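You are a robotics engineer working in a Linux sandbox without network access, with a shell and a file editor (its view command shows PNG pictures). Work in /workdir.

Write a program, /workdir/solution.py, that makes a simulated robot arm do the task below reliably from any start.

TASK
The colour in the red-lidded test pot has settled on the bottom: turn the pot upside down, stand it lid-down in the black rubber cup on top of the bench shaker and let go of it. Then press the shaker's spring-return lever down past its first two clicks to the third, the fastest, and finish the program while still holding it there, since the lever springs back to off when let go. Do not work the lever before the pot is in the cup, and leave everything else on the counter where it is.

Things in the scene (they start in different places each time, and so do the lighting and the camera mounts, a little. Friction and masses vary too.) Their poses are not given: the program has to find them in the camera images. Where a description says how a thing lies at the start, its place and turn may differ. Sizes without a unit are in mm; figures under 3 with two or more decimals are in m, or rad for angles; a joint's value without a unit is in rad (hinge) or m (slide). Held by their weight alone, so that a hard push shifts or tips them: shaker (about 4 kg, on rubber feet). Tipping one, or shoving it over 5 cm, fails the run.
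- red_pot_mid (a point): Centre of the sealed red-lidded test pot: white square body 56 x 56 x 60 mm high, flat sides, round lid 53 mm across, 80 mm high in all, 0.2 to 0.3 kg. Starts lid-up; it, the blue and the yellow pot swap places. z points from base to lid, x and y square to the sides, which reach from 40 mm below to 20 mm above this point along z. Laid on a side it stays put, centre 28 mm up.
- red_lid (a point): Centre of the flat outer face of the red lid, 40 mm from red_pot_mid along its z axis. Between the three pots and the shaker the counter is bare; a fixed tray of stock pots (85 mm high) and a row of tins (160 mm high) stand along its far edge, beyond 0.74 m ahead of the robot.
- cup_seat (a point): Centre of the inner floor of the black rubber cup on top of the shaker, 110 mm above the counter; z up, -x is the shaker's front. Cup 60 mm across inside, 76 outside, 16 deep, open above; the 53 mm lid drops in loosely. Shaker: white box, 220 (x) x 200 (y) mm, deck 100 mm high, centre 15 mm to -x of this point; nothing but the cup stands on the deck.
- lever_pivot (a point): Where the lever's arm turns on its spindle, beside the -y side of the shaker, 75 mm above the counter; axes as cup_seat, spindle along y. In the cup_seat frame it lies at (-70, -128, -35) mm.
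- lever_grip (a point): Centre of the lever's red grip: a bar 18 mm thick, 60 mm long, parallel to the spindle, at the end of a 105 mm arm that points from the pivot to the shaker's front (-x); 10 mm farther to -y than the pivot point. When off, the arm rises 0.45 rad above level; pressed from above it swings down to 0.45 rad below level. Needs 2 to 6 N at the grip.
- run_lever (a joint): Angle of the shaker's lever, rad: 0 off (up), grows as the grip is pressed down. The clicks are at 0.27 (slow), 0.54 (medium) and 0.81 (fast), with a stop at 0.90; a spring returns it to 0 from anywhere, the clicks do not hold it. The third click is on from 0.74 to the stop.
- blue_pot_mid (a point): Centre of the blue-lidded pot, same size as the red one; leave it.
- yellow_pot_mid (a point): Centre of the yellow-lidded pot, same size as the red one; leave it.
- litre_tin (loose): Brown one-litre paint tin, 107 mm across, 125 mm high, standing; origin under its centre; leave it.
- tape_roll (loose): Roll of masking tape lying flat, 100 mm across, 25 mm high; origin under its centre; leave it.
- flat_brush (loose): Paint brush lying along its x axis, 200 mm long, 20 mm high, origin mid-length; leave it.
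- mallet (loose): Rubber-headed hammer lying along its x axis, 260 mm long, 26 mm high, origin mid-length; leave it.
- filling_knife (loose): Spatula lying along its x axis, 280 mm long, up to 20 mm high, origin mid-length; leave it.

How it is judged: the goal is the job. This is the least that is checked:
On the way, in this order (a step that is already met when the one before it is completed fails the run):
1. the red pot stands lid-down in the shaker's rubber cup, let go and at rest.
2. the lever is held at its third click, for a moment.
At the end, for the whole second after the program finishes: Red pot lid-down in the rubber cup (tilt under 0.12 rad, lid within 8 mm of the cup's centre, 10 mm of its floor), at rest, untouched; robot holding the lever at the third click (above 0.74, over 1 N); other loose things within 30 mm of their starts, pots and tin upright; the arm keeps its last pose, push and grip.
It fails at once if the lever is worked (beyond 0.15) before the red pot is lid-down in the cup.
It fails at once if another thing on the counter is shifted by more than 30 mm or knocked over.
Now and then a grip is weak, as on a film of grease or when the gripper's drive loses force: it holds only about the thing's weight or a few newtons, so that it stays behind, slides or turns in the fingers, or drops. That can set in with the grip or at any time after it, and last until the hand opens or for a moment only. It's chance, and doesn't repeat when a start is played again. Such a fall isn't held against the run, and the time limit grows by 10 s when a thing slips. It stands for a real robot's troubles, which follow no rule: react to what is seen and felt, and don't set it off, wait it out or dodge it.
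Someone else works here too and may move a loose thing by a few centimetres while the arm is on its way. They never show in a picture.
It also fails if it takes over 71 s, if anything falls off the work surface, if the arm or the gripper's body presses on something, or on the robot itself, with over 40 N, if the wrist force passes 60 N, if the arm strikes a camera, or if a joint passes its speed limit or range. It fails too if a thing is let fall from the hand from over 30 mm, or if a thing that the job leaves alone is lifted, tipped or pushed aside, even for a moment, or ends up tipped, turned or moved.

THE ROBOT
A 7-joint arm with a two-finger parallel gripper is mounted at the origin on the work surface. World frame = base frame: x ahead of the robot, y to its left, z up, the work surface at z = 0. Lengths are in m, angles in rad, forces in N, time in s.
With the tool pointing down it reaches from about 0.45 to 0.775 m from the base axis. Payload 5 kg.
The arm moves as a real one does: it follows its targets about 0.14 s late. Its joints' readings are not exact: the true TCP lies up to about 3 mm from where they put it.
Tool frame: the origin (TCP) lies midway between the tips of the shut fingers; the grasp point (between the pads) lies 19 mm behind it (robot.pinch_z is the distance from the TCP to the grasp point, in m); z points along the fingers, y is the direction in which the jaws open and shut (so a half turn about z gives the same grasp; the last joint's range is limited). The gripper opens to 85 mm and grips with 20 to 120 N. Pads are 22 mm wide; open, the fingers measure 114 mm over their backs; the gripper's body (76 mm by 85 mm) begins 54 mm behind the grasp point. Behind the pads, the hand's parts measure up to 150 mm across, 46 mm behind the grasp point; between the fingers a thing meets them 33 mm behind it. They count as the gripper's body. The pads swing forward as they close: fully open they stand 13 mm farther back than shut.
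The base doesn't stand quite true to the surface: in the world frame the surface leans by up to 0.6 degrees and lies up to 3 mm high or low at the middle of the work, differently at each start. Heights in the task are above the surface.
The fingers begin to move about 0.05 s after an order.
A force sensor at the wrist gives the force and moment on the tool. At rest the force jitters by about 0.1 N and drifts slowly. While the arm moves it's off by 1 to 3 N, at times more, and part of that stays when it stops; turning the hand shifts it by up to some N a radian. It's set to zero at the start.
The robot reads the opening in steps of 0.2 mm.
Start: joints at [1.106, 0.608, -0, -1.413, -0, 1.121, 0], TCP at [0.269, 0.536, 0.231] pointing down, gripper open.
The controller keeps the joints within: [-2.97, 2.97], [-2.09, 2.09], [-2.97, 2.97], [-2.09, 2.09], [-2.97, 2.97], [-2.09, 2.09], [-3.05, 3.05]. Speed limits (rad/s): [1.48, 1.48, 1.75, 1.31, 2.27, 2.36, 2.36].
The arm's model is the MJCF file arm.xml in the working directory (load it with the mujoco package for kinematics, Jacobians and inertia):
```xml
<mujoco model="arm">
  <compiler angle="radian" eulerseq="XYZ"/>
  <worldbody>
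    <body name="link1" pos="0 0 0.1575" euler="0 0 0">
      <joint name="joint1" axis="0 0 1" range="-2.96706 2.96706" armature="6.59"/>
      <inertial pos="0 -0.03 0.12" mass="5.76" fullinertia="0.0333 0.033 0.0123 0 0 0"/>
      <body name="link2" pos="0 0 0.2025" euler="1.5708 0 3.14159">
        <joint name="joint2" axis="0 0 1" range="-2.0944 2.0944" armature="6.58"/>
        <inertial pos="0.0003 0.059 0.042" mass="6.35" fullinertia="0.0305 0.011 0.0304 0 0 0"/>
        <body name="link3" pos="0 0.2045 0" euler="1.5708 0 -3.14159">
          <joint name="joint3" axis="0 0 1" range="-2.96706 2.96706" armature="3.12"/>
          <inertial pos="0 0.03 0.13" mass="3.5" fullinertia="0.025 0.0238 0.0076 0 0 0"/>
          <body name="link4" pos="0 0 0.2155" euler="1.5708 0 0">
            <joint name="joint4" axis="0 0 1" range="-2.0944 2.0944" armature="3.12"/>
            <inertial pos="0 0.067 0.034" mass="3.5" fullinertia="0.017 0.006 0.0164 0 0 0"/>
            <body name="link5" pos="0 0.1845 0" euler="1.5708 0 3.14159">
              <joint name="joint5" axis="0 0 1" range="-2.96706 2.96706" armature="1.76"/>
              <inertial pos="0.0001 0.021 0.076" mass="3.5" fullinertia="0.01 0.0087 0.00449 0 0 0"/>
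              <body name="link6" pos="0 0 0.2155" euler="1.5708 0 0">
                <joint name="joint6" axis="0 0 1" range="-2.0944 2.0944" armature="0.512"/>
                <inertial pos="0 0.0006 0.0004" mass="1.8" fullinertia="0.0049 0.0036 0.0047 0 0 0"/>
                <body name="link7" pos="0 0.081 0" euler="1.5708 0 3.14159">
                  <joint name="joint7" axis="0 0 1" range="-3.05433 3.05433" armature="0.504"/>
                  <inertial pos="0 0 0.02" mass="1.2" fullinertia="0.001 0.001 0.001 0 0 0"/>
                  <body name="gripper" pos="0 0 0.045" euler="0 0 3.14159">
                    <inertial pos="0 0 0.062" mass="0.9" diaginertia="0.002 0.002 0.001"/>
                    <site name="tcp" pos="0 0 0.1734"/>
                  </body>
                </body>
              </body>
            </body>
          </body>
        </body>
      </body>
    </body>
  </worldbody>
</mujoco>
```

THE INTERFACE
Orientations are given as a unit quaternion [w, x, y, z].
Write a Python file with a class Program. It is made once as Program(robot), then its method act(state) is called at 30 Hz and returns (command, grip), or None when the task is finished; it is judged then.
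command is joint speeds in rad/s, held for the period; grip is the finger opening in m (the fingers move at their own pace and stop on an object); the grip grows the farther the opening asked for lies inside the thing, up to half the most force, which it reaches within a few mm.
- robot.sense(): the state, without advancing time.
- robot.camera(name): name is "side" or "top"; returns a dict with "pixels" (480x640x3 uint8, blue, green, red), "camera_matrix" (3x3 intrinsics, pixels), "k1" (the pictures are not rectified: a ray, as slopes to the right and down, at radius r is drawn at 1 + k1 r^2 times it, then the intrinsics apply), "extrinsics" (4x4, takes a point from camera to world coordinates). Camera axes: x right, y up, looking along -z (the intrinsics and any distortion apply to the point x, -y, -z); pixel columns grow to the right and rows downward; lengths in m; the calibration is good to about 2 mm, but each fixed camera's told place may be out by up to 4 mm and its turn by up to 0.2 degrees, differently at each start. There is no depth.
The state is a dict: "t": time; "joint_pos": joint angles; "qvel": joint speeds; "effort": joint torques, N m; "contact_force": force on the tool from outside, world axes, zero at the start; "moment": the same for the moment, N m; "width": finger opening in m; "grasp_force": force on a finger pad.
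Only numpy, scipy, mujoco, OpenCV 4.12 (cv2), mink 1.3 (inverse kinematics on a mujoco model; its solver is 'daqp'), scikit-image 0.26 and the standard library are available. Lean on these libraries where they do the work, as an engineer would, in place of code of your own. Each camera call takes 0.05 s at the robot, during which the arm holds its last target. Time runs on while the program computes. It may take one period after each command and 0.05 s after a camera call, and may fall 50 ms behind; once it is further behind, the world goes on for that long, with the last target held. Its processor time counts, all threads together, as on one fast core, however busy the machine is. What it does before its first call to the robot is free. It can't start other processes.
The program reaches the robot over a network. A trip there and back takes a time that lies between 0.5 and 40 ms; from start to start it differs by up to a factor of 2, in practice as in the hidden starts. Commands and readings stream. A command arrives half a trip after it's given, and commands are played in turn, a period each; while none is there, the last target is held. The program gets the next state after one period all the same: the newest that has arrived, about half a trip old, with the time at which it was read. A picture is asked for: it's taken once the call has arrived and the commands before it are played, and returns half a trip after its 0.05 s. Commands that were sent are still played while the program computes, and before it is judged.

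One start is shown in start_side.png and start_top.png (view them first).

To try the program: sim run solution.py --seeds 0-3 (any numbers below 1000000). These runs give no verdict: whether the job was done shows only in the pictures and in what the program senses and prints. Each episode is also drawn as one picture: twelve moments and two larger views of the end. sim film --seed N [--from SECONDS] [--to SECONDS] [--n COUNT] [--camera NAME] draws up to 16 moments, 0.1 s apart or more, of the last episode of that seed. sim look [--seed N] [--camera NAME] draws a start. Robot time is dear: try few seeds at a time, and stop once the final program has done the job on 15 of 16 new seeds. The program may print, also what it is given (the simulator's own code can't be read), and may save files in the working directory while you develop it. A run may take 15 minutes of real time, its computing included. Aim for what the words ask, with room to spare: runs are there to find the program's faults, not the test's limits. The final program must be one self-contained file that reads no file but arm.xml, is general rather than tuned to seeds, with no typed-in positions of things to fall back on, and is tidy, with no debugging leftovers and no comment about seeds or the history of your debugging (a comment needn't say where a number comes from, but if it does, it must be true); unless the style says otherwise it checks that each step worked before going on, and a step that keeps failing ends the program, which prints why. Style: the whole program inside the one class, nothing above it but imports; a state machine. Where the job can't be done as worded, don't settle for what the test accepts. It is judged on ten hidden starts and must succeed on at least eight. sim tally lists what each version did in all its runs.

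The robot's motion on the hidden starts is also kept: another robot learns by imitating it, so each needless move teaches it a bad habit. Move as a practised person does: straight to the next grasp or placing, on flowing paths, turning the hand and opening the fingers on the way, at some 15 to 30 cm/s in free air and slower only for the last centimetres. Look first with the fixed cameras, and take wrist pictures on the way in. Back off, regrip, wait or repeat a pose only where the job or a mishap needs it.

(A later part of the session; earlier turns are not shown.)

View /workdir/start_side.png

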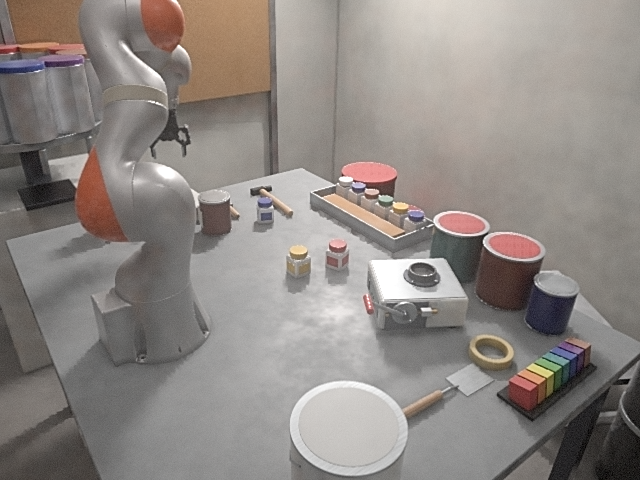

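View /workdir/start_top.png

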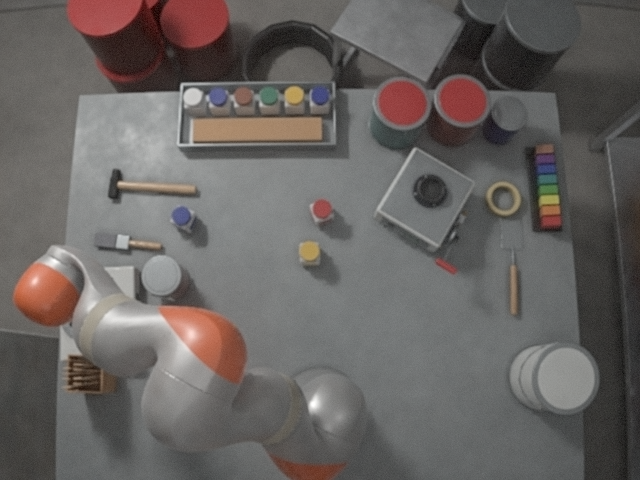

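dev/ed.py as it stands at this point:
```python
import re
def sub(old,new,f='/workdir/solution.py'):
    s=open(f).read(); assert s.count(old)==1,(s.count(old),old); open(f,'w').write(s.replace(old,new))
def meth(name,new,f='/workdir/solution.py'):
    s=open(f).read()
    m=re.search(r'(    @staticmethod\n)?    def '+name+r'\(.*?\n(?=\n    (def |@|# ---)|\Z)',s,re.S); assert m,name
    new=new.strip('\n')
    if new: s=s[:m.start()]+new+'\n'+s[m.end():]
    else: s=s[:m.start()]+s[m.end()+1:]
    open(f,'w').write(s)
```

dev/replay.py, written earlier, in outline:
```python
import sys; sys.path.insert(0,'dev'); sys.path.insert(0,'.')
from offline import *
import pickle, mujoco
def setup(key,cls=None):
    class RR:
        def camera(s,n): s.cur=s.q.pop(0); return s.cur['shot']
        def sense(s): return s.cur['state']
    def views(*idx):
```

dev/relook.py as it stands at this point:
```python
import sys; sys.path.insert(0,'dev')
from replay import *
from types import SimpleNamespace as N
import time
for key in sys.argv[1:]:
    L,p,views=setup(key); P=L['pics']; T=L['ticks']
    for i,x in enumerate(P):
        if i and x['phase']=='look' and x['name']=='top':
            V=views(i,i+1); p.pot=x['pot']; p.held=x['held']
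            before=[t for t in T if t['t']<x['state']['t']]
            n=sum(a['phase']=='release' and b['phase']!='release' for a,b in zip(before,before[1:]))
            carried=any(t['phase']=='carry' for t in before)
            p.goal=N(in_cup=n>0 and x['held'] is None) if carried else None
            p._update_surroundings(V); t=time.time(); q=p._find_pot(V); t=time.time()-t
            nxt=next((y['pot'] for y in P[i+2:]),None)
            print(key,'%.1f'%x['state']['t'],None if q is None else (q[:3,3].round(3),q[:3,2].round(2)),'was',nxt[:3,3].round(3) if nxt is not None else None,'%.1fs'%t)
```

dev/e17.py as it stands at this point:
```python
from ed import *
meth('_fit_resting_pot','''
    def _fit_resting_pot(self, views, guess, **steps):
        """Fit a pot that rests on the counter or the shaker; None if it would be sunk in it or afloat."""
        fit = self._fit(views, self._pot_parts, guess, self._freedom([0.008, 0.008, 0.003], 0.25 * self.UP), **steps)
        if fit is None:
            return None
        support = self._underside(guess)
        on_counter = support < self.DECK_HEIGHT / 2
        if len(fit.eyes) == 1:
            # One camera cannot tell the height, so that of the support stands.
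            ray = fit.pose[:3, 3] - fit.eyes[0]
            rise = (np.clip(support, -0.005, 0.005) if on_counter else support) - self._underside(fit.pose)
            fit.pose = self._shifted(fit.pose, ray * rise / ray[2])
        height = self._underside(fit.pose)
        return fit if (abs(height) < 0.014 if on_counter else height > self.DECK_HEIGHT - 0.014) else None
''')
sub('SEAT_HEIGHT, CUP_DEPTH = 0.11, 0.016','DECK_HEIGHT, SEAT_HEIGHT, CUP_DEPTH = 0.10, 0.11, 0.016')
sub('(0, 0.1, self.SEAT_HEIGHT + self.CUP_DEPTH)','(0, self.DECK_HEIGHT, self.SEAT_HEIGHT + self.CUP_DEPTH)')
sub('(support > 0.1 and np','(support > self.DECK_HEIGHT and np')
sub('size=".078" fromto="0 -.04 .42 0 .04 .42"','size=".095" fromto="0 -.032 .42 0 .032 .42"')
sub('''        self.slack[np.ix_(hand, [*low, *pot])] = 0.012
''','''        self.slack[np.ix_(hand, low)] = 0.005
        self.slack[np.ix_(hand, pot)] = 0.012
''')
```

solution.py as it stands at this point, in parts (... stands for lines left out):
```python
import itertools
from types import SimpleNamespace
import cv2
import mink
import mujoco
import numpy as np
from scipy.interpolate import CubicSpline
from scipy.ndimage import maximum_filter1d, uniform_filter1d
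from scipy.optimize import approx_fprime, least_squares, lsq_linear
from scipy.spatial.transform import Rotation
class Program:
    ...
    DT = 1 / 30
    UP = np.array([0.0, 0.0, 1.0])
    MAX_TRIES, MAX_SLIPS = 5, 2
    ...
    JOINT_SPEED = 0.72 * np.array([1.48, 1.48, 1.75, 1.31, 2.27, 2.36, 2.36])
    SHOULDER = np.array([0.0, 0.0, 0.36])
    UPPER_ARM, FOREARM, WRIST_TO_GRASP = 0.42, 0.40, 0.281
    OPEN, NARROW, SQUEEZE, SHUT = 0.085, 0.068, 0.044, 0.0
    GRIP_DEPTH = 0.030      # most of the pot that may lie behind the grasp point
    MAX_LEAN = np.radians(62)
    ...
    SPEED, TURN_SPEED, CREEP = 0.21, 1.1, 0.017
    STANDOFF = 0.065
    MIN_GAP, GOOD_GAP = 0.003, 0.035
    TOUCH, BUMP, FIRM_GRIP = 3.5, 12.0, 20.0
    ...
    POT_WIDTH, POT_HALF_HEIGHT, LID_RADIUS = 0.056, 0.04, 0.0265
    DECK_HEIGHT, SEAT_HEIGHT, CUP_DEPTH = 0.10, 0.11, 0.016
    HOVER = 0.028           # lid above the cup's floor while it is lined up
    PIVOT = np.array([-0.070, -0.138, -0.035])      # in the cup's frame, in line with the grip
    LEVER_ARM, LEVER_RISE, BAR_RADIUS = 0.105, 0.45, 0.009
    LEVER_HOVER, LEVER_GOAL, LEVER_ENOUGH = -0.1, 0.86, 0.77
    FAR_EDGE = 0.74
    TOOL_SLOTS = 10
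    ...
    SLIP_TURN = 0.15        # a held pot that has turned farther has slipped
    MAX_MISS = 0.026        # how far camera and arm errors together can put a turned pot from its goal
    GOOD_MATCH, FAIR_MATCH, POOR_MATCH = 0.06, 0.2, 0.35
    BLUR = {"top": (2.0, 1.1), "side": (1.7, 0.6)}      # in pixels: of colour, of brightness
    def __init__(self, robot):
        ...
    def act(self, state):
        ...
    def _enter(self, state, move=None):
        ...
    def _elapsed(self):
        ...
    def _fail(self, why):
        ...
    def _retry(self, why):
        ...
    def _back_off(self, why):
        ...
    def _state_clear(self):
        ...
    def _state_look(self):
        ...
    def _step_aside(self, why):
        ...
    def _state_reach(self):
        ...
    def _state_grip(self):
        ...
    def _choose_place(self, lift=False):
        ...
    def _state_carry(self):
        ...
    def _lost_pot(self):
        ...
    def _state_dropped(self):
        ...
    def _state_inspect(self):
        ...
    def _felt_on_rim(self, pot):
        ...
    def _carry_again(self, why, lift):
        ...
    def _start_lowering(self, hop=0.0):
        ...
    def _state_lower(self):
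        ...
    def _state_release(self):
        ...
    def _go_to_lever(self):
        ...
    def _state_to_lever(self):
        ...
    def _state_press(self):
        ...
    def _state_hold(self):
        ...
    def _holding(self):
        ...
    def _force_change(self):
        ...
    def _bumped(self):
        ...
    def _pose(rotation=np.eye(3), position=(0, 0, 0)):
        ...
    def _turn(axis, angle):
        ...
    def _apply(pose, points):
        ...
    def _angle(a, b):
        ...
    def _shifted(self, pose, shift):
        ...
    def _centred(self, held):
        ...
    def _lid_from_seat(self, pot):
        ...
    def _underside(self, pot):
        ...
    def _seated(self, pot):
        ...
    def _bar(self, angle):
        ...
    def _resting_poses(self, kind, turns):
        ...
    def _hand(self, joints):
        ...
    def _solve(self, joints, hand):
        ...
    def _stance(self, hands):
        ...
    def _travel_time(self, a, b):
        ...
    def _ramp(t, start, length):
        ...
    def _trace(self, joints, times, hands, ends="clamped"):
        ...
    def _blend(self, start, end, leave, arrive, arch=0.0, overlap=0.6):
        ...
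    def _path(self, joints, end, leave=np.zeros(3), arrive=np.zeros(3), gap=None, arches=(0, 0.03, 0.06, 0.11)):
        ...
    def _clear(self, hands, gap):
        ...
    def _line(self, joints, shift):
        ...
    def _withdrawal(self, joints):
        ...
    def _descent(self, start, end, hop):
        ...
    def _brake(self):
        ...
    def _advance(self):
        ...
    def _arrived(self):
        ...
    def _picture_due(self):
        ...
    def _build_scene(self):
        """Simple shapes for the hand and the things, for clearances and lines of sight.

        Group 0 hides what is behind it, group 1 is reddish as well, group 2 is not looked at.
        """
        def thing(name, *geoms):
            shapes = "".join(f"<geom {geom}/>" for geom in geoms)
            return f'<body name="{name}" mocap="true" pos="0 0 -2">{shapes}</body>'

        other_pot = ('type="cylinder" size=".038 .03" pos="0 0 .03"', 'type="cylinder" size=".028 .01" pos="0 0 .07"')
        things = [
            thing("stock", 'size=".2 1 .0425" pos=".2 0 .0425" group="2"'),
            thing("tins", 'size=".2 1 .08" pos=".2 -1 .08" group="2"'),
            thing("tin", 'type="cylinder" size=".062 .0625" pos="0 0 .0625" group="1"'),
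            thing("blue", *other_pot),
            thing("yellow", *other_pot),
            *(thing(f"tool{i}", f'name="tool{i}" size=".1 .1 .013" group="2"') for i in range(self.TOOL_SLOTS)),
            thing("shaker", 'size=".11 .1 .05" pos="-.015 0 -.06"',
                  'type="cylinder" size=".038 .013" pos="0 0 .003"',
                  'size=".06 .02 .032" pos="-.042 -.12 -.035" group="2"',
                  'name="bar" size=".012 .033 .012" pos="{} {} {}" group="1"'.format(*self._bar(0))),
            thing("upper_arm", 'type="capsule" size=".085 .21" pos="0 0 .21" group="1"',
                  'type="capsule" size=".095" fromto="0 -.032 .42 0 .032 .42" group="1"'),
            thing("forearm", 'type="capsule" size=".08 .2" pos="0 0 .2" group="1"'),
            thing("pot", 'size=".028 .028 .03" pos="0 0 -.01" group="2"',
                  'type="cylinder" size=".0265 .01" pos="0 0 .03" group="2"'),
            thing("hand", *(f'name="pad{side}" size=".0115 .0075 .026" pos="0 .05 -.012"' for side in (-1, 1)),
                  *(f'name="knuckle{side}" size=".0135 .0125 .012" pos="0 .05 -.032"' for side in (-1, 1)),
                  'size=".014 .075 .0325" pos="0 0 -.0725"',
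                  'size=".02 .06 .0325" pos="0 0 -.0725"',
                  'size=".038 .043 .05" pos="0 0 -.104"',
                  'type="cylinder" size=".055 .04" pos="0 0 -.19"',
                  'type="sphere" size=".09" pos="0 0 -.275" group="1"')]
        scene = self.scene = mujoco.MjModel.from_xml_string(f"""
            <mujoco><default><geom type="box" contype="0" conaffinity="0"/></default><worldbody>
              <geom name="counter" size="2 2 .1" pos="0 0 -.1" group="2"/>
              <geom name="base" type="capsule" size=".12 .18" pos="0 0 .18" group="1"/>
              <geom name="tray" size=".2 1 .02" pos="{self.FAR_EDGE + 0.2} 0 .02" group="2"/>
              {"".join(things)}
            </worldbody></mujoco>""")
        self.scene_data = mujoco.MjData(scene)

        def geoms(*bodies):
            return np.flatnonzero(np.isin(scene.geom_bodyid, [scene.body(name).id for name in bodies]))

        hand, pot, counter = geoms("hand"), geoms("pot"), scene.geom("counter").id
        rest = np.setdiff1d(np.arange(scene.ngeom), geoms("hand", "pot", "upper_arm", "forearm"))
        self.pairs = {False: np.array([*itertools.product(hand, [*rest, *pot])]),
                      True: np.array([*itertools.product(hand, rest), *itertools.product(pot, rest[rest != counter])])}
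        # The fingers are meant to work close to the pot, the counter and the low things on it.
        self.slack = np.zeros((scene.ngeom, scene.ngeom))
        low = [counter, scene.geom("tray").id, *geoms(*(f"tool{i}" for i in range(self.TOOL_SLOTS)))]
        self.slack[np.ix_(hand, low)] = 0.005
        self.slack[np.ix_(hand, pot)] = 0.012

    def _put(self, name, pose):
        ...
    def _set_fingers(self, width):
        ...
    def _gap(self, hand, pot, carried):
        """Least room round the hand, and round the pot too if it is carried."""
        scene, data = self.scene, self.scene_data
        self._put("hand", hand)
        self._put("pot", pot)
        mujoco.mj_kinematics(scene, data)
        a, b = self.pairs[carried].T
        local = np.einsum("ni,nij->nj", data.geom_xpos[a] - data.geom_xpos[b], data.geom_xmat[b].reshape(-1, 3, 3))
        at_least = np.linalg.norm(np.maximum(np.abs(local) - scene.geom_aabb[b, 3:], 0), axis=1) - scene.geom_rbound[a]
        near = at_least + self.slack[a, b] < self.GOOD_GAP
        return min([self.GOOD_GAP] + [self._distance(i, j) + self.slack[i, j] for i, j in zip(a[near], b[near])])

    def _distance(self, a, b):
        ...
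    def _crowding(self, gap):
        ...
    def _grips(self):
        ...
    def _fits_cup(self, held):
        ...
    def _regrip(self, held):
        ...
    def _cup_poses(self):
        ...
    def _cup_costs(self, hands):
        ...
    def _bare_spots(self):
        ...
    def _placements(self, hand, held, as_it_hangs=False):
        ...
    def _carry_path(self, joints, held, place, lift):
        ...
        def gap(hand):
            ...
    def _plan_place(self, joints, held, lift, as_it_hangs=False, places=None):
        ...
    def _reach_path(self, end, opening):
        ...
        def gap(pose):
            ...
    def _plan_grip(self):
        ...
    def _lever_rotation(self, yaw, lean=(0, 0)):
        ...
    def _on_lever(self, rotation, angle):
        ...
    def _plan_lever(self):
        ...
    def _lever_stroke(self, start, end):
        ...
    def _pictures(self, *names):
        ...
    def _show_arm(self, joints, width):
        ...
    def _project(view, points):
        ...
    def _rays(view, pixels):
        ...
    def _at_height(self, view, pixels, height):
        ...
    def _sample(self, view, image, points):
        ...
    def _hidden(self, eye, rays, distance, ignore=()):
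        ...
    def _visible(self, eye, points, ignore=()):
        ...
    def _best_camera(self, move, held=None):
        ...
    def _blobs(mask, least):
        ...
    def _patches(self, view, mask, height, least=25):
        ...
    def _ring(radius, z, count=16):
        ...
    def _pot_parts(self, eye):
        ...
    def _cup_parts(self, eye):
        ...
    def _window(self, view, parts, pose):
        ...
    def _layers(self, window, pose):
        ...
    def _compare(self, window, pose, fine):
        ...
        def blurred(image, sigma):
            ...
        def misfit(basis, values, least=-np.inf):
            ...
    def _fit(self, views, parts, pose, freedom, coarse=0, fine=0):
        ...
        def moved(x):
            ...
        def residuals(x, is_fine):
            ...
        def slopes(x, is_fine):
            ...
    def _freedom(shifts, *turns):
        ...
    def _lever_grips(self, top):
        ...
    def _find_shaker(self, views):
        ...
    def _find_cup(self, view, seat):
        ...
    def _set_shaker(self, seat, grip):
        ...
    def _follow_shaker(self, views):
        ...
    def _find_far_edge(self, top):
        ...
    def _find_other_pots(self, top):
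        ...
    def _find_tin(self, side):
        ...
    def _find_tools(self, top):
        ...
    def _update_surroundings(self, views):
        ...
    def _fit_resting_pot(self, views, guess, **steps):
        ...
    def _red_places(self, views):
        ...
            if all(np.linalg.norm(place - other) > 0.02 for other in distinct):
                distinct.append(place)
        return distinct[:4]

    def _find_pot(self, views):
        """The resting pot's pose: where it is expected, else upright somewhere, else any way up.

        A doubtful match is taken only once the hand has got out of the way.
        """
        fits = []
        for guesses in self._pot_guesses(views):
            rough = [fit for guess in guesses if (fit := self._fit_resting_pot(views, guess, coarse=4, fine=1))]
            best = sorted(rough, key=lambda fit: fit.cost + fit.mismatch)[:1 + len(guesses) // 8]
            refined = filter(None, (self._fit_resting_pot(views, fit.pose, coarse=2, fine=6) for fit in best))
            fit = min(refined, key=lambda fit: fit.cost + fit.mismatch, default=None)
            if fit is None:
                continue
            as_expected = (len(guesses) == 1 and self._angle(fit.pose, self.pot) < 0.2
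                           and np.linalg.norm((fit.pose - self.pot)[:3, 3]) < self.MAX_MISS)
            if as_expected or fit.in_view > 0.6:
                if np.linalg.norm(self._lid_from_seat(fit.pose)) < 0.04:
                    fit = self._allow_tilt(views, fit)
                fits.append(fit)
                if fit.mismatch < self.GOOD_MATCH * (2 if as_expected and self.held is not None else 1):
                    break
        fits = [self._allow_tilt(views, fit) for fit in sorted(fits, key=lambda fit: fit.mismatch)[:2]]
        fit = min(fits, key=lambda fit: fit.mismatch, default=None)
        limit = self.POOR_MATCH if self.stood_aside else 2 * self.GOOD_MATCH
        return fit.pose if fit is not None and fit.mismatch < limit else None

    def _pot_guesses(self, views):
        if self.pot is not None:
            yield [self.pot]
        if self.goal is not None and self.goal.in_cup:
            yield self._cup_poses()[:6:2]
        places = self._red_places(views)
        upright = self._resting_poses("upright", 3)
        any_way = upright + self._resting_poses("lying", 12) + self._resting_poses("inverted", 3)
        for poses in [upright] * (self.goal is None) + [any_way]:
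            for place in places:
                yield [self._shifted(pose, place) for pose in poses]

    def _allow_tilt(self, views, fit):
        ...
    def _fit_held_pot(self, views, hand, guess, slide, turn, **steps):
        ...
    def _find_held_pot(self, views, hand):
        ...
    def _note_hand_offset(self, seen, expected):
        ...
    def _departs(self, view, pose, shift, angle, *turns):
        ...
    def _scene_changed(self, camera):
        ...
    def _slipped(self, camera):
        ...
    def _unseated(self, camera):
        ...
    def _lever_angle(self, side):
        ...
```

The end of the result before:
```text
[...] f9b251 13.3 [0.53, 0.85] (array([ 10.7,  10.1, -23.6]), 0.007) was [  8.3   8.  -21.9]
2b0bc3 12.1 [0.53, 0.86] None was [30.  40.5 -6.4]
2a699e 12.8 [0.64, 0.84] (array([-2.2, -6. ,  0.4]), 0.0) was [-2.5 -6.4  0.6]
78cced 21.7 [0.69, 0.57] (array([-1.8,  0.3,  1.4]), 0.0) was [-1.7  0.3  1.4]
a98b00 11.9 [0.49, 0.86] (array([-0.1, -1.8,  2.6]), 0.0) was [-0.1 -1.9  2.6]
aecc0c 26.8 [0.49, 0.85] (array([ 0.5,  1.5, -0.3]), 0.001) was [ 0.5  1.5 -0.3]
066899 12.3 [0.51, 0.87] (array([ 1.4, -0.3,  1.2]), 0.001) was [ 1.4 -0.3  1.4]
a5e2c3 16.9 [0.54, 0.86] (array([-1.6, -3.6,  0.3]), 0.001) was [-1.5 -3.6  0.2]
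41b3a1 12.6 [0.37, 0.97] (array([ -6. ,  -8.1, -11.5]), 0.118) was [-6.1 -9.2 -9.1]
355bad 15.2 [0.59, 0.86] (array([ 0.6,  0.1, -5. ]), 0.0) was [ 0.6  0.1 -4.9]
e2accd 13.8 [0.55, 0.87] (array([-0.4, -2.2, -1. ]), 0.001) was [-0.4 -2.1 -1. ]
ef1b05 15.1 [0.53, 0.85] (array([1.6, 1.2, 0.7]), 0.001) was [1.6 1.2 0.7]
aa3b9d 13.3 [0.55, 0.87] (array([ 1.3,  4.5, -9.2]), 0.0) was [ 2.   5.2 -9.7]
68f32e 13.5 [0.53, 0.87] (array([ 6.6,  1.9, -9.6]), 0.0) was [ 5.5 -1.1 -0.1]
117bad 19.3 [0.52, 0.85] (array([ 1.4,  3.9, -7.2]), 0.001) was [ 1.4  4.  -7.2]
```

```bash
cd /workdir/dev && cat > e18.py <<'E'
from ed import *
sub('''        self.slack[np.ix_(hand, low)] = 0.005
        self.slack[np.ix_(hand, pot)] = 0.012
''','''        self.slack[np.ix_(hand, [*low, *pot])] = 0.012
        self.is_low = np.isin(np.arange(scene.ngeom), low)
''')
sub('''        return min([self.GOOD_GAP] + [self._distance(i, j) + self.slack[i, j] for i, j in zip(a[near], b[near])])
''','''        a, b = a[near], b[near]
        distances = np.array([self._distance(i, j) for i, j in zip(a, b)])
        touching = self.is_low[b] & (distances < 0)
        return np.min(distances + self.slack[a, b] * ~touching, initial=self.GOOD_GAP)
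''')
sub('''        A doubtful match is taken only once the hand has got out of the way.
        """
        fits = []
''','''        A doubtful match, or a fallen pot that only one camera sees, is taken only once the hand
        has got out of the way.
        """
        fits, least_view = [], 0.6 if self.stood_aside or self.goal is None else 1.3
''')
sub("if as_expected or fit.in_view > 0.6:","if as_expected or fit.in_view > least_view:")
E
python e18.py; cd ..; awk 'length>120' solution.py; export OMP_NUM_THREADS=1; python dev/offline.py > dev/off_new.txt; grep -c NO dev/off_new.txt; diff <(sed 's/ t 0.*//;/replan/d' dev/off_old.txt) <(sed 's/ t 0.*//;/replan/d' dev/off_new.txt) | grep -c '^>'
for k in 0 1 2 3; do python dev/mc.py $k | tail -1 & done; wait
cat > dev/movetest.py <<'E'
import sys; sys.path.insert(0,'dev')
from replay import *
import glob,os,time
from types import SimpleNamespace as N
rng=np.random.default_rng(1)
for key in sys.argv[1:]:
    L,p,views=setup(key); P=L['pics']
    for i,x in enumerate(P):
        if i and x['phase']=='look' and x['name']=='top' and x['state']['t']<11:
            V=views(i,i+1); put=x['held'] is not None; p.goal=N(in_cup=False) if put else None; p.held=x['held']; p.pot=x['pot']; p._update_surroundings(V)
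            q=p._find_pot(V)
            if q is None or (not put and q[2,2]<.9): continue
            E=[];TT=[]
            for n in range(10):
                a=rng.uniform(0,6.3); d=rng.normal(0,.006,3) if put else rng.uniform(.012,.04)*np.array([np.cos(a),np.sin(a),0])
                p.pot=p._pose(p._turn(p.UP,rng.uniform(-1,1)*(.06 if put else .4))@q[:3,:3],q[:3,3]+d)
                t=time.process_time(); r=p._find_pot(V); TT.append(time.process_time()-t)
                E.append(-1 if r is None else np.linalg.norm((r-q)[:3,3])*1e3)
                if r is not None:
                    y=min(p._angle(r,q@p._pose(p._turn(p.UP,k*np.pi/2))) for k in range(4))
                    if y>.15: print('   yaw off',round(y,2))
            print(key,'put ' if put else 'move','%.1f'%x['state']['t'],np.round(E).astype(int),'tmax %.1f'%max(TT))
E
K=($(ls -t data/run_* | head -28 | sed 's/.*run_//;s/.pkl//' | grep -v -e 239697 -e c9eeda -e 5f8883)); for j in 0 7 14 21; do python dev/movetest.py ${K[@]:$j:7} & done; wait
```

```text
0
1
{'moved': {'open': 18}, 'counter': {'FAIL': 4, 'narrow': 1, 'open': 31}, 'deck': {'FAIL': 1, 'narrow': 6, 'open': 11}}
{'moved': {'open': 18}, 'counter': {'FAIL': 1, 'narrow': 2, 'open': 33}, 'deck': {'open': 18}}
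{'moved': {'open': 18}, 'counter': {'FAIL': 2, 'narrow': 4, 'open': 30}, 'deck': {'open': 18}}
{'moved': {'open': 17, 'narrow': 1}, 'counter': {'FAIL': 7, 'open': 28, 'narrow': 1}, 'deck': {'open': 14, 'narrow': 4}}
922385 put  8.3 [0 0 0 0 0 0 0 0 0 0] tmax 0.1
82d1d8 put  7.8 [0 0 0 0 0 0 0 0 0 0] tmax 0.1
e57ab2 move 4.1 [0 0 0 0 0 0 0 0 0 0] tmax 0.1
e57ab2 put  10.2 [0 0 0 0 0 0 0 0 0 0] tmax 0.1
9e22cd put  8.3 [0 0 0 0 0 0 0 0 0 0] tmax 0.1
   yaw off 0.24
f9b251 move 2.7 [0 0 0 0 0 0 0 0 0 0] tmax 0.3
cfc184 put  8.8 [0 0 0 0 0 0 0 0 0 1] tmax 0.1
693405 put  7.0 [2 0 1 0 0 2 1 0 1 0] tmax 0.1
   yaw off 0.56
   yaw off 0.17
e11c59 move 3.4 [0 0 1 0 0 0 2 0 0 0] tmax 0.1
e11c59 put  8.7 [0 0 0 0 0 0 0 0 0 0] tmax 0.1
d60dbc put  7.2 [0 0 0 0 0 0 0 0 0 0] tmax 0.1
5e2d3b put  6.9 [0 0 0 0 0 0 0 0 0 0] tmax 0.1
1c1250 put  8.2 [0 0 0 0 0 0 0 0 0 0] tmax 0.1
   yaw off 0.38
117bad move 3.4 [1 0 0 0 0 0 0 0 0 0] tmax 2.3
   yaw off 0.21
117bad move 6.7 [0 0 0 0 0 0 0 0 0 1] tmax 0.1
68f32e move 2.9 [0 0 0 0 0 0 0 0 0 0] tmax 0.3
68f32e put  7.8 [0 0 0 0 0 0 0 0 0 0] tmax 0.1
   yaw off 0.36
aa3b9d move 2.8 [0 0 0 0 1 0 0 1 0 1] tmax 0.1
aa3b9d put  8.0 [0 0 0 0 0 0 0 0 0 0] tmax 0.1
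ef1b05 move 2.3 [0 0 0 0 0 0 0 0 0 0] tmax 0.1
ef1b05 move 5.8 [0 0 0 5 0 0 0 0 0 0] tmax 0.2
ef1b05 put  10.4 [0 0 0 0 0 0 0 0 0 0] tmax 0.1
e2accd put  8.0 [0 0 0 0 0 0 0 0 0 0] tmax 0.1
41b3a1 put  7.5 [0 0 0 0 0 0 0 0 0 0] tmax 0.1
   yaw off 0.24
a5e2c3 move 3.6 [2 0 0 0 0 0 0 0 0 0] tmax 0.2
   yaw off 1.67
   yaw off 1.67
   yaw off 1.67
   yaw off 1.67
   yaw off 1.67
   yaw off 1.67
   yaw off 1.67
   yaw off 1.67
   yaw off 1.67
a5e2c3 move 7.1 [  0 189 189 189 189 189 189 189 189 189] tmax 1.6
066899 put  7.5 [0 0 0 0 0 0 0 0 0 0] tmax 0.1
aecc0c move 2.6 [0 0 0 0 0 0 0 0 0 0] tmax 0.1
aecc0c put  7.8 [0 0 0 0 0 0 0 0 0 0] tmax 0.1
a98b00 put  6.3 [0 0 0 0 0 0 0 0 0 0] tmax 0.1
78cced put  6.8 [0 0 0 0 0 0 0 0 0 0] tmax 0.1
2a699e move 2.2 [8 8 0 0 8 8 0 0 0 0] tmax 0.2
2a699e put  7.6 [0 0 0 0 0 0 0 0 0 0] tmax 0.1
2b0bc3 put  7.2 [0 0 0 0 0 0 0 0 0 0] tmax 0.1
```

```bash
cd /workdir/dev && cat > e19.py <<'E'
from ed import *
sub('''        fits, least_view = [], 0.6 if self.stood_aside or self.goal is None else 1.3
''','''        fits = []
''')
sub('''            as_expected = (len(guesses) == 1 and self._angle(fit.pose, self.pot) < 0.2
                           and np.linalg.norm((fit.pose - self.pot)[:3, 3]) < self.MAX_MISS)
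            if as_expected or fit.in_view > least_view:
''','''            as_expected = (self.pot is not None and fit.pose[:3, 2] @ self.pot[:3, 2] > np.cos(0.2)
                           and np.linalg.norm((fit.pose - self.pot)[:3, 3]) < self.MAX_MISS)
            untouched = self.goal is None and fit.pose[2, 2] > 0.9
            if as_expected or fit.in_view > (0.6 if untouched or self.stood_aside else 1.3):
''')
sub('''        if self.pot is not None:
            yield [self.pot]
''','''        if self.pot is not None:
            may_have_spun = self.held is None and abs(self.pot[2, 2]) > 0.9
            turns = (0, -np.pi / 6, np.pi / 6) if may_have_spun else (0,)
            yield [self.pot @ self._pose(self._turn(self.UP, turn)) for turn in turns]
''')
E
python e19.py; cd ..; awk 'length>120' solution.py; export OMP_NUM_THREADS=1
K=($(ls -t data/run_* | head -28 | sed 's/.*run_//;s/.pkl//' | grep -v -e 239697 -e c9eeda -e 5f8883)); for j in 0 7 14 21; do python dev/movetest.py ${K[@]:$j:7} | grep -v "put .*\[0 0 0 0 0 0 0 0 0 0\]" & done; wait; python dev/relook.py 41b3a1 355bad aecc0c 78cced 2b0bc3 f9b251 a5e2c3 117bad;  python dev/offline.py | grep -c NO; sed -n '/def _find_pot/,/def _allow_tilt/p' solution.py
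```

```text
e57ab2 move 4.1 [0 0 0 0 0 0 0 0 0 0] tmax 0.2
f9b251 move 2.7 [0 0 0 0 0 0 0 0 0 0] tmax 0.5
cfc184 put  8.8 [0 0 0 0 0 0 0 0 0 1] tmax 0.1
693405 put  7.0 [2 0 1 0 0 2 1 0 1 0] tmax 0.1
   yaw off 0.69
e11c59 move 3.4 [0 0 1 0 0 0 0 0 0 0] tmax 0.2
a5e2c3 move 3.6 [2 0 0 0 0 0 0 0 0 0] tmax 0.3
a5e2c3 move 7.1 [ 0 -1 -1 -1  0  5 -1  5  0 -1] tmax 1.5
aecc0c move 2.6 [0 0 0 0 0 0 0 0 0 0] tmax 0.1
2a699e move 2.2 [0 0 0 0 0 8 0 0 0 0] tmax 0.1
117bad move 3.4 [0 0 0 0 1 0 0 0 0 0] tmax 0.2
117bad move 6.7 [0 0 0 0 0 0 1 0 0 1] tmax 0.2
68f32e move 2.9 [0 0 0 0 0 0 0 0 0 0] tmax 0.2
aa3b9d move 2.8 [0 0 0 1 0 0 0 0 0 0] tmax 0.2
ef1b05 move 2.3 [0 0 0 0 0 0 0 0 0 0] tmax 0.1
ef1b05 move 5.8 [0 0 0 0 0 0 0 0 0 0] tmax 0.1
41b3a1 7.5 (array([0.623, 0.314, 0.022]), array([-0.5 ,  0.87, -0.  ])) was [0.623 0.314 0.022] 0.1s
41b3a1 14.1 None was [ 0.636 -0.002  0.039] 3.9s
41b3a1 18.7 (array([ 0.521, -0.131,  0.155]), array([-0.27, -0.35, -0.9 ])) was [ 0.521 -0.131  0.155] 0.5s
355bad 7.7 (array([0.52 , 0.042, 0.026]), array([-0.7 ,  0.71,  0.  ])) was [0.52  0.042 0.026] 3.8s
aecc0c 2.6 (array([0.469, 0.292, 0.043]), array([0., 0., 1.])) was [0.462 0.28  0.05 ] 0.1s
aecc0c 7.8 (array([0.582, 0.245, 0.032]), array([-0.24,  0.97, -0.  ])) was [0.582 0.245 0.032] 0.1s
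aecc0c 13.3 (array([ 0.562, -0.247,  0.163]), array([ 0.03,  0.36, -0.93])) was [ 0.608 -0.204  0.131] 4.6s
aecc0c 20.3 (array([ 0.569, -0.242,  0.159]), array([-0.  ,  0.33, -0.94])) was [ 0.569 -0.242  0.159] 0.5s
78cced 6.8 (array([0.622, 0.21 , 0.027]), array([ 0.34, -0.94,  0.  ])) was [0.622 0.21  0.027] 0.1s
78cced 11.7 None was [0.596 0.104 0.025] 2.3s
78cced 15.3 (array([0.524, 0.082, 0.026]), array([-0.37, -0.93,  0.  ])) was [0.524 0.082 0.026] 2.2s
2b0bc3 7.2 (array([0.619, 0.155, 0.029]), array([-0.24,  0.97,  0.  ])) was [0.619 0.155 0.03 ] 0.1s
2b0bc3 15.7 None was [ 0.576 -0.05   0.029] 2.6s
2b0bc3 22.9 (array([0.581, 0.154, 0.03 ]), array([-0.49,  0.87, -0.  ])) was [0.58  0.154 0.03 ] 0.1s
f9b251 2.7 (array([0.52 , 0.178, 0.04 ]), array([0., 0., 1.])) was [0.52  0.178 0.04 ] 0.2s
f9b251 6.1 None was [0.519 0.117 0.02 ] 1.2s
a5e2c3 3.6 (array([ 0.592, -0.011,  0.038]), array([0., 0., 1.])) was [ 0.592 -0.011  0.038] 0.2s
a5e2c3 7.1 (array([ 0.592, -0.014,  0.038]), array([0., 0., 1.])) was [ 0.593 -0.013  0.037] 0.1s
a5e2c3 12.2 (array([0.62 , 0.12 , 0.026]), array([-0.13,  0.99,  0.  ])) was [0.62  0.12  0.026] 0.1s
117bad 3.4 (array([0.604, 0.057, 0.041]), array([0., 0., 1.])) was [0.646 0.107 0.006] 0.2s
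117bad 6.7 (array([0.604, 0.057, 0.041]), array([0., 0., 1.])) was [0.604 0.058 0.041] 0.3s
117bad 14.9 (array([0.662, 0.025, 0.03 ]), array([ 0.09,  1.  , -0.  ])) was [0.662 0.025 0.03 ] 0.1s
0
    def _find_pot(self, views):
        """The resting pot's pose: where it is expected, else upright somewhere, else any way up.

        A doubtful match, or a fallen pot that only one camera sees, is taken only once the hand
        has got out of the way.
        """
        fits = []
        for guesses in self._pot_guesses(views):
            rough = [fit for guess in guesses if (fit := self._fit_resting_pot(views, guess, coarse=4, fine=1))]
            best = sorted(rough, key=lambda fit: fit.cost + fit.mismatch)[:1 + len(guesses) // 8]
            refined = filter(None, (self._fit_resting_pot(views, fit.pose, coarse=2, fine=6) for fit in best))
            fit = min(refined, key=lambda fit: fit.cost + fit.mismatch, default=None)
            if fit is None:
                continue
            as_expected = (self.pot is not None and fit.pose[:3, 2] @ self.pot[:3, 2] > np.cos(0.2)
                           and np.linalg.norm((fit.pose - self.pot)[:3, 3]) < self.MAX_MISS)
            untouched = self.goal is None and fit.pose[2, 2] > 0.9
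            if as_expected or fit.in_view > (0.6 if untouched or self.stood_aside else 1.3):
                if np.linalg.norm(self._lid_from_seat(fit.pose)) < 0.04:
                    fit = self._allow_tilt(views, fit)
                fits.append(fit)
                if fit.mismatch < self.GOOD_MATCH * (2 if as_expected and self.held is not None else 1):
                    break
        fits = [self._allow_tilt(views, fit) for fit in sorted(fits, key=lambda fit: fit.mismatch)[:2]]
        fit = min(fits, key=lambda fit: fit.mismatch, default=None)
        limit = self.POOR_MATCH if self.stood_aside else 2 * self.GOOD_MATCH
        return fit.pose if fit is not None and fit.mismatch < limit else None

    def _pot_guesses(self, views):
        if self.pot is not None:
            may_have_spun = self.held is None and abs(self.pot[2, 2]) > 0.9
            turns = (0, -np.pi / 6, np.pi / 6) if may_have_spun else (0,)
            yield [self.pot @ self._pose(self._turn(self.UP, turn)) for turn in turns]
        if self.goal is not None and self.goal.in_cup:
            yield self._cup_poses()[:6:2]
        places = self._red_places(views)
        upright = self._resting_poses("upright", 3)
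        any_way = upright + self._resting_poses("lying", 12) + self._resting_poses("inverted", 3)
        for poses in [upright] * (self.goal is None) + [any_way]:
            for place in places:
                yield [self._shifted(pose, place) for pose in poses]

    def _allow_tilt(self, views, fit):
```

```bash
cd /workdir/dev && python -c "
from ed import *
sub('[:1 + len(guesses) // 8]','[:2 + len(guesses) // 16]')"; cd ..; export OMP_NUM_THREADS=1; python dev/movetest.py e11c59 117bad aa3b9d f9b251 a5e2c3| grep -v put; python dev/offline.py | grep -c NO; unset OMP_NUM_THREADS; sim run solution.py --seeds 121-125
```

```text
e11c59 move 3.4 [0 0 0 0 0 0 0 0 0 0] tmax 0.6
117bad move 3.4 [0 0 0 0 0 0 0 0 0 0] tmax 0.2
117bad move 6.7 [0 0 0 0 0 0 0 1 0 0] tmax 0.3
aa3b9d move 2.8 [0 0 0 0 0 0 0 0 0 0] tmax 0.3
f9b251 move 2.7 [0 0 0 0 0 0 0 0 0 0] tmax 0.5
   yaw off 0.65
a5e2c3 move 3.6 [0 0 0 0 0 0 0 1 1 0] tmax 0.3
a5e2c3 move 7.1 [-1 -1 -1  0 -1 -1  0  5 -1  0] tmax 1.6
0
seed 121: ran (20.97 s, 0.94 s of it while the program computed)
  peaks (forces smoothed over 0.04 s; joint_speed as a share of its limit): {'wrist_N': 19.91, 'joint_speed': 0.72}; upsets: ['red_pot was moved 15 mm at 2.0 s']
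  printed:
    2.6 s: something was moved
    19.0 s: the lever is short of its third click
    Done: the pot is in the cup and the lever is held at 0.77 rad with 12.2 N.
seed 122: ran (20.85 s, 1.55 s of it while the program computed)
  peaks (forces smoothed over 0.04 s; joint_speed as a share of its limit): {'wrist_N': 15.52, 'joint_speed': 0.72}; upsets: ['red_pot was moved 25 mm at 2.4 s']
  printed:
    3.1 s: something was moved
    Done: the pot is in the cup and the lever is held at 0.79 rad with 4.4 N.
seed 123: ran (22.27 s, 1.68 s of it while the program computed)
  peaks (forces smoothed over 0.04 s; joint_speed as a share of its limit): {'wrist_N': 19.65, 'joint_speed': 0.72}; upsets: ['red_pot was moved 18 mm at 1.9 s']
  printed:
    2.5 s: something was moved
    Done: the pot is in the cup and the lever is held at 0.79 rad with 4.2 N.
seed 124: ran (18.97 s, 0.62 s of it while the program computed)
  peaks (forces smoothed over 0.04 s; joint_speed as a share of its limit): {'wrist_N': 19.38, 'joint_speed': 0.73}
  printed:
    Done: the pot is in the cup and the lever is held at 0.82 rad with 4.6 N.
seed 125: ran (20.55 s, 0.89 s of it while the program computed)
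  peaks (forces smoothed over 0.04 s; joint_speed as a share of its limit): {'wrist_N': 20.21, 'joint_speed': 0.73}; upsets: ['red_pot was moved 32 mm at 1.4 s']
  printed:
    1.9 s: something was moved
    Done: the pot is in the cup and the lever is held at 0.79 rad with 4.5 N.
seed 121 drawn, picture: /workdir/pics/film_85_121.png
seed 122 drawn, picture: /workdir/pics/film_85_122.png
seed 123 drawn, picture: /workdir/pics/film_85_123.png
seed 124 drawn, picture: /workdir/pics/film_85_124.png
seed 125 drawn, picture: /workdir/pics/film_85_125.png
5 run
```

View /workdir/pics/film_85_121.png

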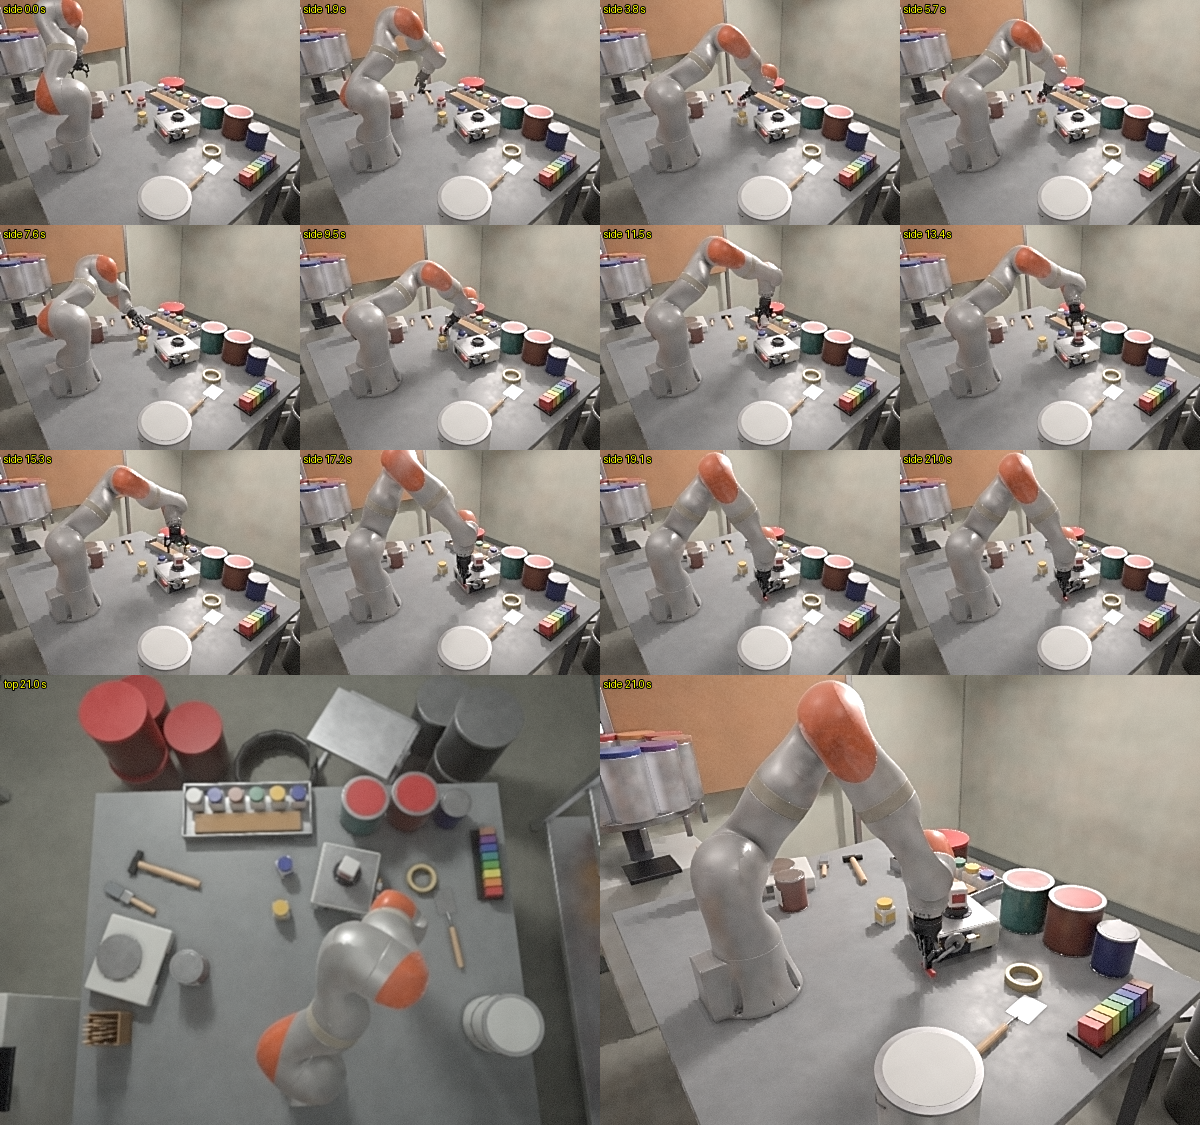

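```bash
cd /workdir && sim run solution.py --seeds 126-131
```

```text
seed 126: ran (23.92 s, 1.39 s of it while the program computed)
  peaks (forces smoothed over 0.04 s; joint_speed as a share of its limit): {'wrist_N': 21.9, 'joint_speed': 0.73}; upsets: ['red_pot was moved 18 mm at 2.7 s']
  printed:
    3.1 s: something was moved
    16.2 s: the lid caught on the cup's rim
    Done: the pot is in the cup and the lever is held at 0.81 rad with 4.2 N.
seed 127: ran (20.91 s, 0.68 s of it while the program computed)
  peaks (forces smoothed over 0.04 s; joint_speed as a share of its limit): {'wrist_N': 20.16, 'joint_speed': 0.71}
  printed:
    13.3 s: the lid caught on the cup's rim
    Done: the pot is in the cup and the lever is held at 0.79 rad with 4.3 N.
seed 128: ran (20.3 s, 0.74 s of it while the program computed)
  peaks (forces smoothed over 0.04 s; joint_speed as a share of its limit): {'wrist_N': 23.94, 'joint_speed': 0.72}
  printed:
    Done: the pot is in the cup and the lever is held at 0.82 rad with 4.6 N.
seed 129: ran (20.6 s, 0.78 s of it while the program computed)
  peaks (forces smoothed over 0.04 s; joint_speed as a share of its limit): {'wrist_N': 28.58, 'joint_speed': 0.75}
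  printed:
    Done: the pot is in the cup and the lever is held at 0.80 rad with 3.9 N.
seed 130: ran (22.02 s, 1.23 s of it while the program computed)
  peaks (forces smoothed over 0.04 s; joint_speed as a share of its limit): {'wrist_N': 21.9, 'joint_speed': 0.72}; upsets: ['red_pot was moved 34 mm at 2.3 s']
  printed:
    3.0 s: something was moved
    Done: the pot is in the cup and the lever is held at 0.82 rad with 4.0 N.
seed 131: ran (19.9 s, 0.63 s of it while the program computed)
  peaks (forces smoothed over 0.04 s; joint_speed as a share of its limit): {'wrist_N': 24.59, 'joint_speed': 0.72}
  printed:
    Done: the pot is in the cup and the lever is held at 0.80 rad with 4.2 N.
seed 126 drawn, picture: /workdir/pics/film_91_126.png
seed 127 drawn, picture: /workdir/pics/film_91_127.png
seed 128 drawn, picture: /workdir/pics/film_91_128.png
seed 129 drawn, picture: /workdir/pics/film_91_129.png
seed 130 drawn, picture: /workdir/pics/film_91_130.png
seed 131 drawn, picture: /workdir/pics/film_91_131.png
6 run
```

```bash
cd /workdir && sim run solution.py --seeds 132-136; sim tally | tail -3; python - <<'E'
import cv2,glob,numpy as np,os
T=[]
for s in range(121,137):
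    im=cv2.imread(max(glob.glob(f'pics/film_*_{s}.png'),key=os.path.getmtime))
    t=np.hstack([im[800:960,290:450],im[860:1020,880:1060]]); t=cv2.resize(t,None,fx=1.3,fy=1.3,interpolation=cv2.INTER_CUBIC); cv2.putText(t,str(s),(3,15),0,.55,(0,255,255),2); T.append(t)
cv2.imwrite('dev/m.png',np.vstack([np.hstack(T[i:i+4]) for i in range(0,16,4)]))
E
```

View /workdir/dev/m.png

```text
seed 132: ran (20.28 s, 0.66 s of it while the program computed)
  peaks (forces smoothed over 0.04 s; joint_speed as a share of its limit): {'wrist_N': 23.07, 'joint_speed': 0.72}
  printed:
    Done: the pot is in the cup and the lever is held at 0.86 rad with 5.1 N.
seed 133: ran (21.85 s, 1.07 s of it while the program computed)
  peaks (forces smoothed over 0.04 s; joint_speed as a share of its limit): {'wrist_N': 21.32, 'joint_speed': 0.72}; upsets: ['red_pot was moved 21 mm at 2.0 s']
  printed:
    2.7 s: something was moved
    Done: the pot is in the cup and the lever is held at 0.84 rad with 3.0 N.
seed 134: ran (23.27 s, 1.45 s of it while the program computed)
  peaks (forces smoothed over 0.04 s; joint_speed as a share of its limit): {'wrist_N': 24.3, 'joint_speed': 0.74}; upsets: ['red_pot was moved 31 mm at 2.3 s']
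  printed:
    2.6 s: something was moved
    Done: the pot is in the cup and the lever is held at 0.82 rad with 4.6 N.
seed 135: ran (20.62 s, 0.7 s of it while the program computed)
  peaks (forces smoothed over 0.04 s; joint_speed as a share of its limit): {'wrist_N': 30.53, 'joint_speed': 0.72}
  printed:
    Done: the pot is in the cup and the lever is held at 0.83 rad with 4.8 N.
seed 136: ran (21.27 s, 1.1 s of it while the program computed)
  peaks (forces smoothed over 0.04 s; joint_speed as a share of its limit): {'wrist_N': 20.37, 'joint_speed': 0.73}; upsets: ['red_pot was moved 29 mm at 1.9 s']
  printed:
    2.4 s: something was moved
    Done: the pot is in the cup and the lever is held at 0.78 rad with 4.5 N.
seed 132 drawn, picture: /workdir/pics/film_96_132.png
seed 133 drawn, picture: /workdir/pics/film_96_133.png
seed 134 drawn, picture: /workdir/pics/film_96_134.png
seed 135 drawn, picture: /workdir/pics/film_96_135.png
seed 136 drawn, picture: /workdir/pics/film_96_136.png
5 run
version 25, dev/logged.py: 1 runs, on seeds 117; peak wrist force 15 N, highest fall 0 mm, largest shift of a thing to be left alone 0 mm
version 26, dev/logged.py: 1 runs, on seeds 117; peak wrist force 51 N, highest fall 0 mm, largest shift of a thing to be left alone 0 mm
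version 27, solution.py as it stands: 16 runs, on seeds 121-136; peak wrist force 30 N, highest fall 0 mm, largest shift of a thing to be left alone 0 mm
```

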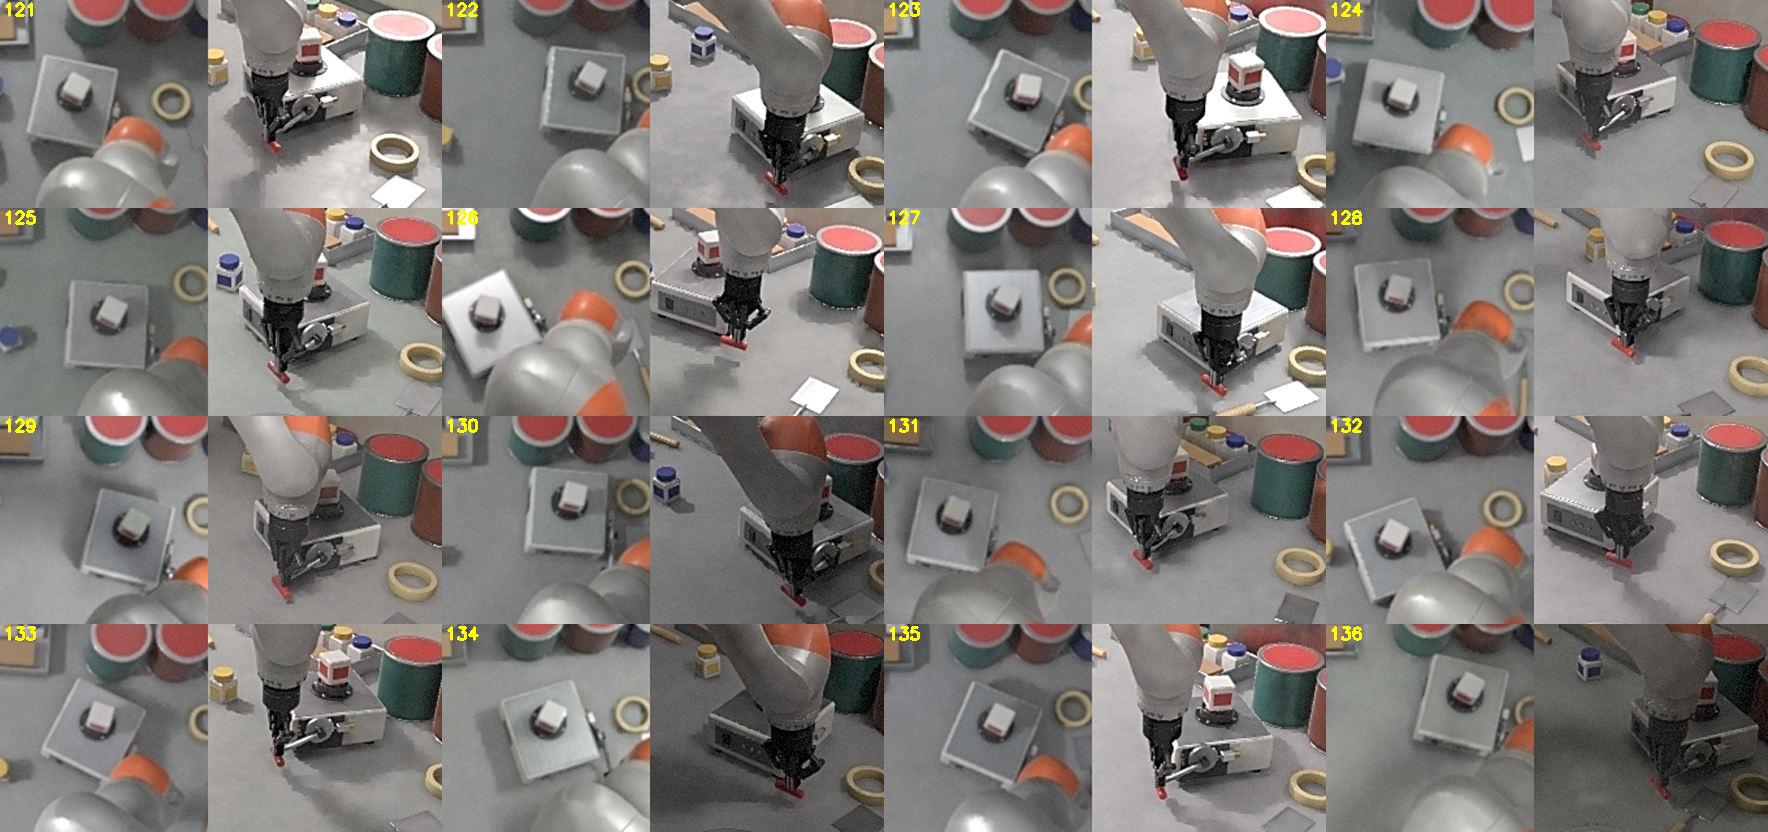

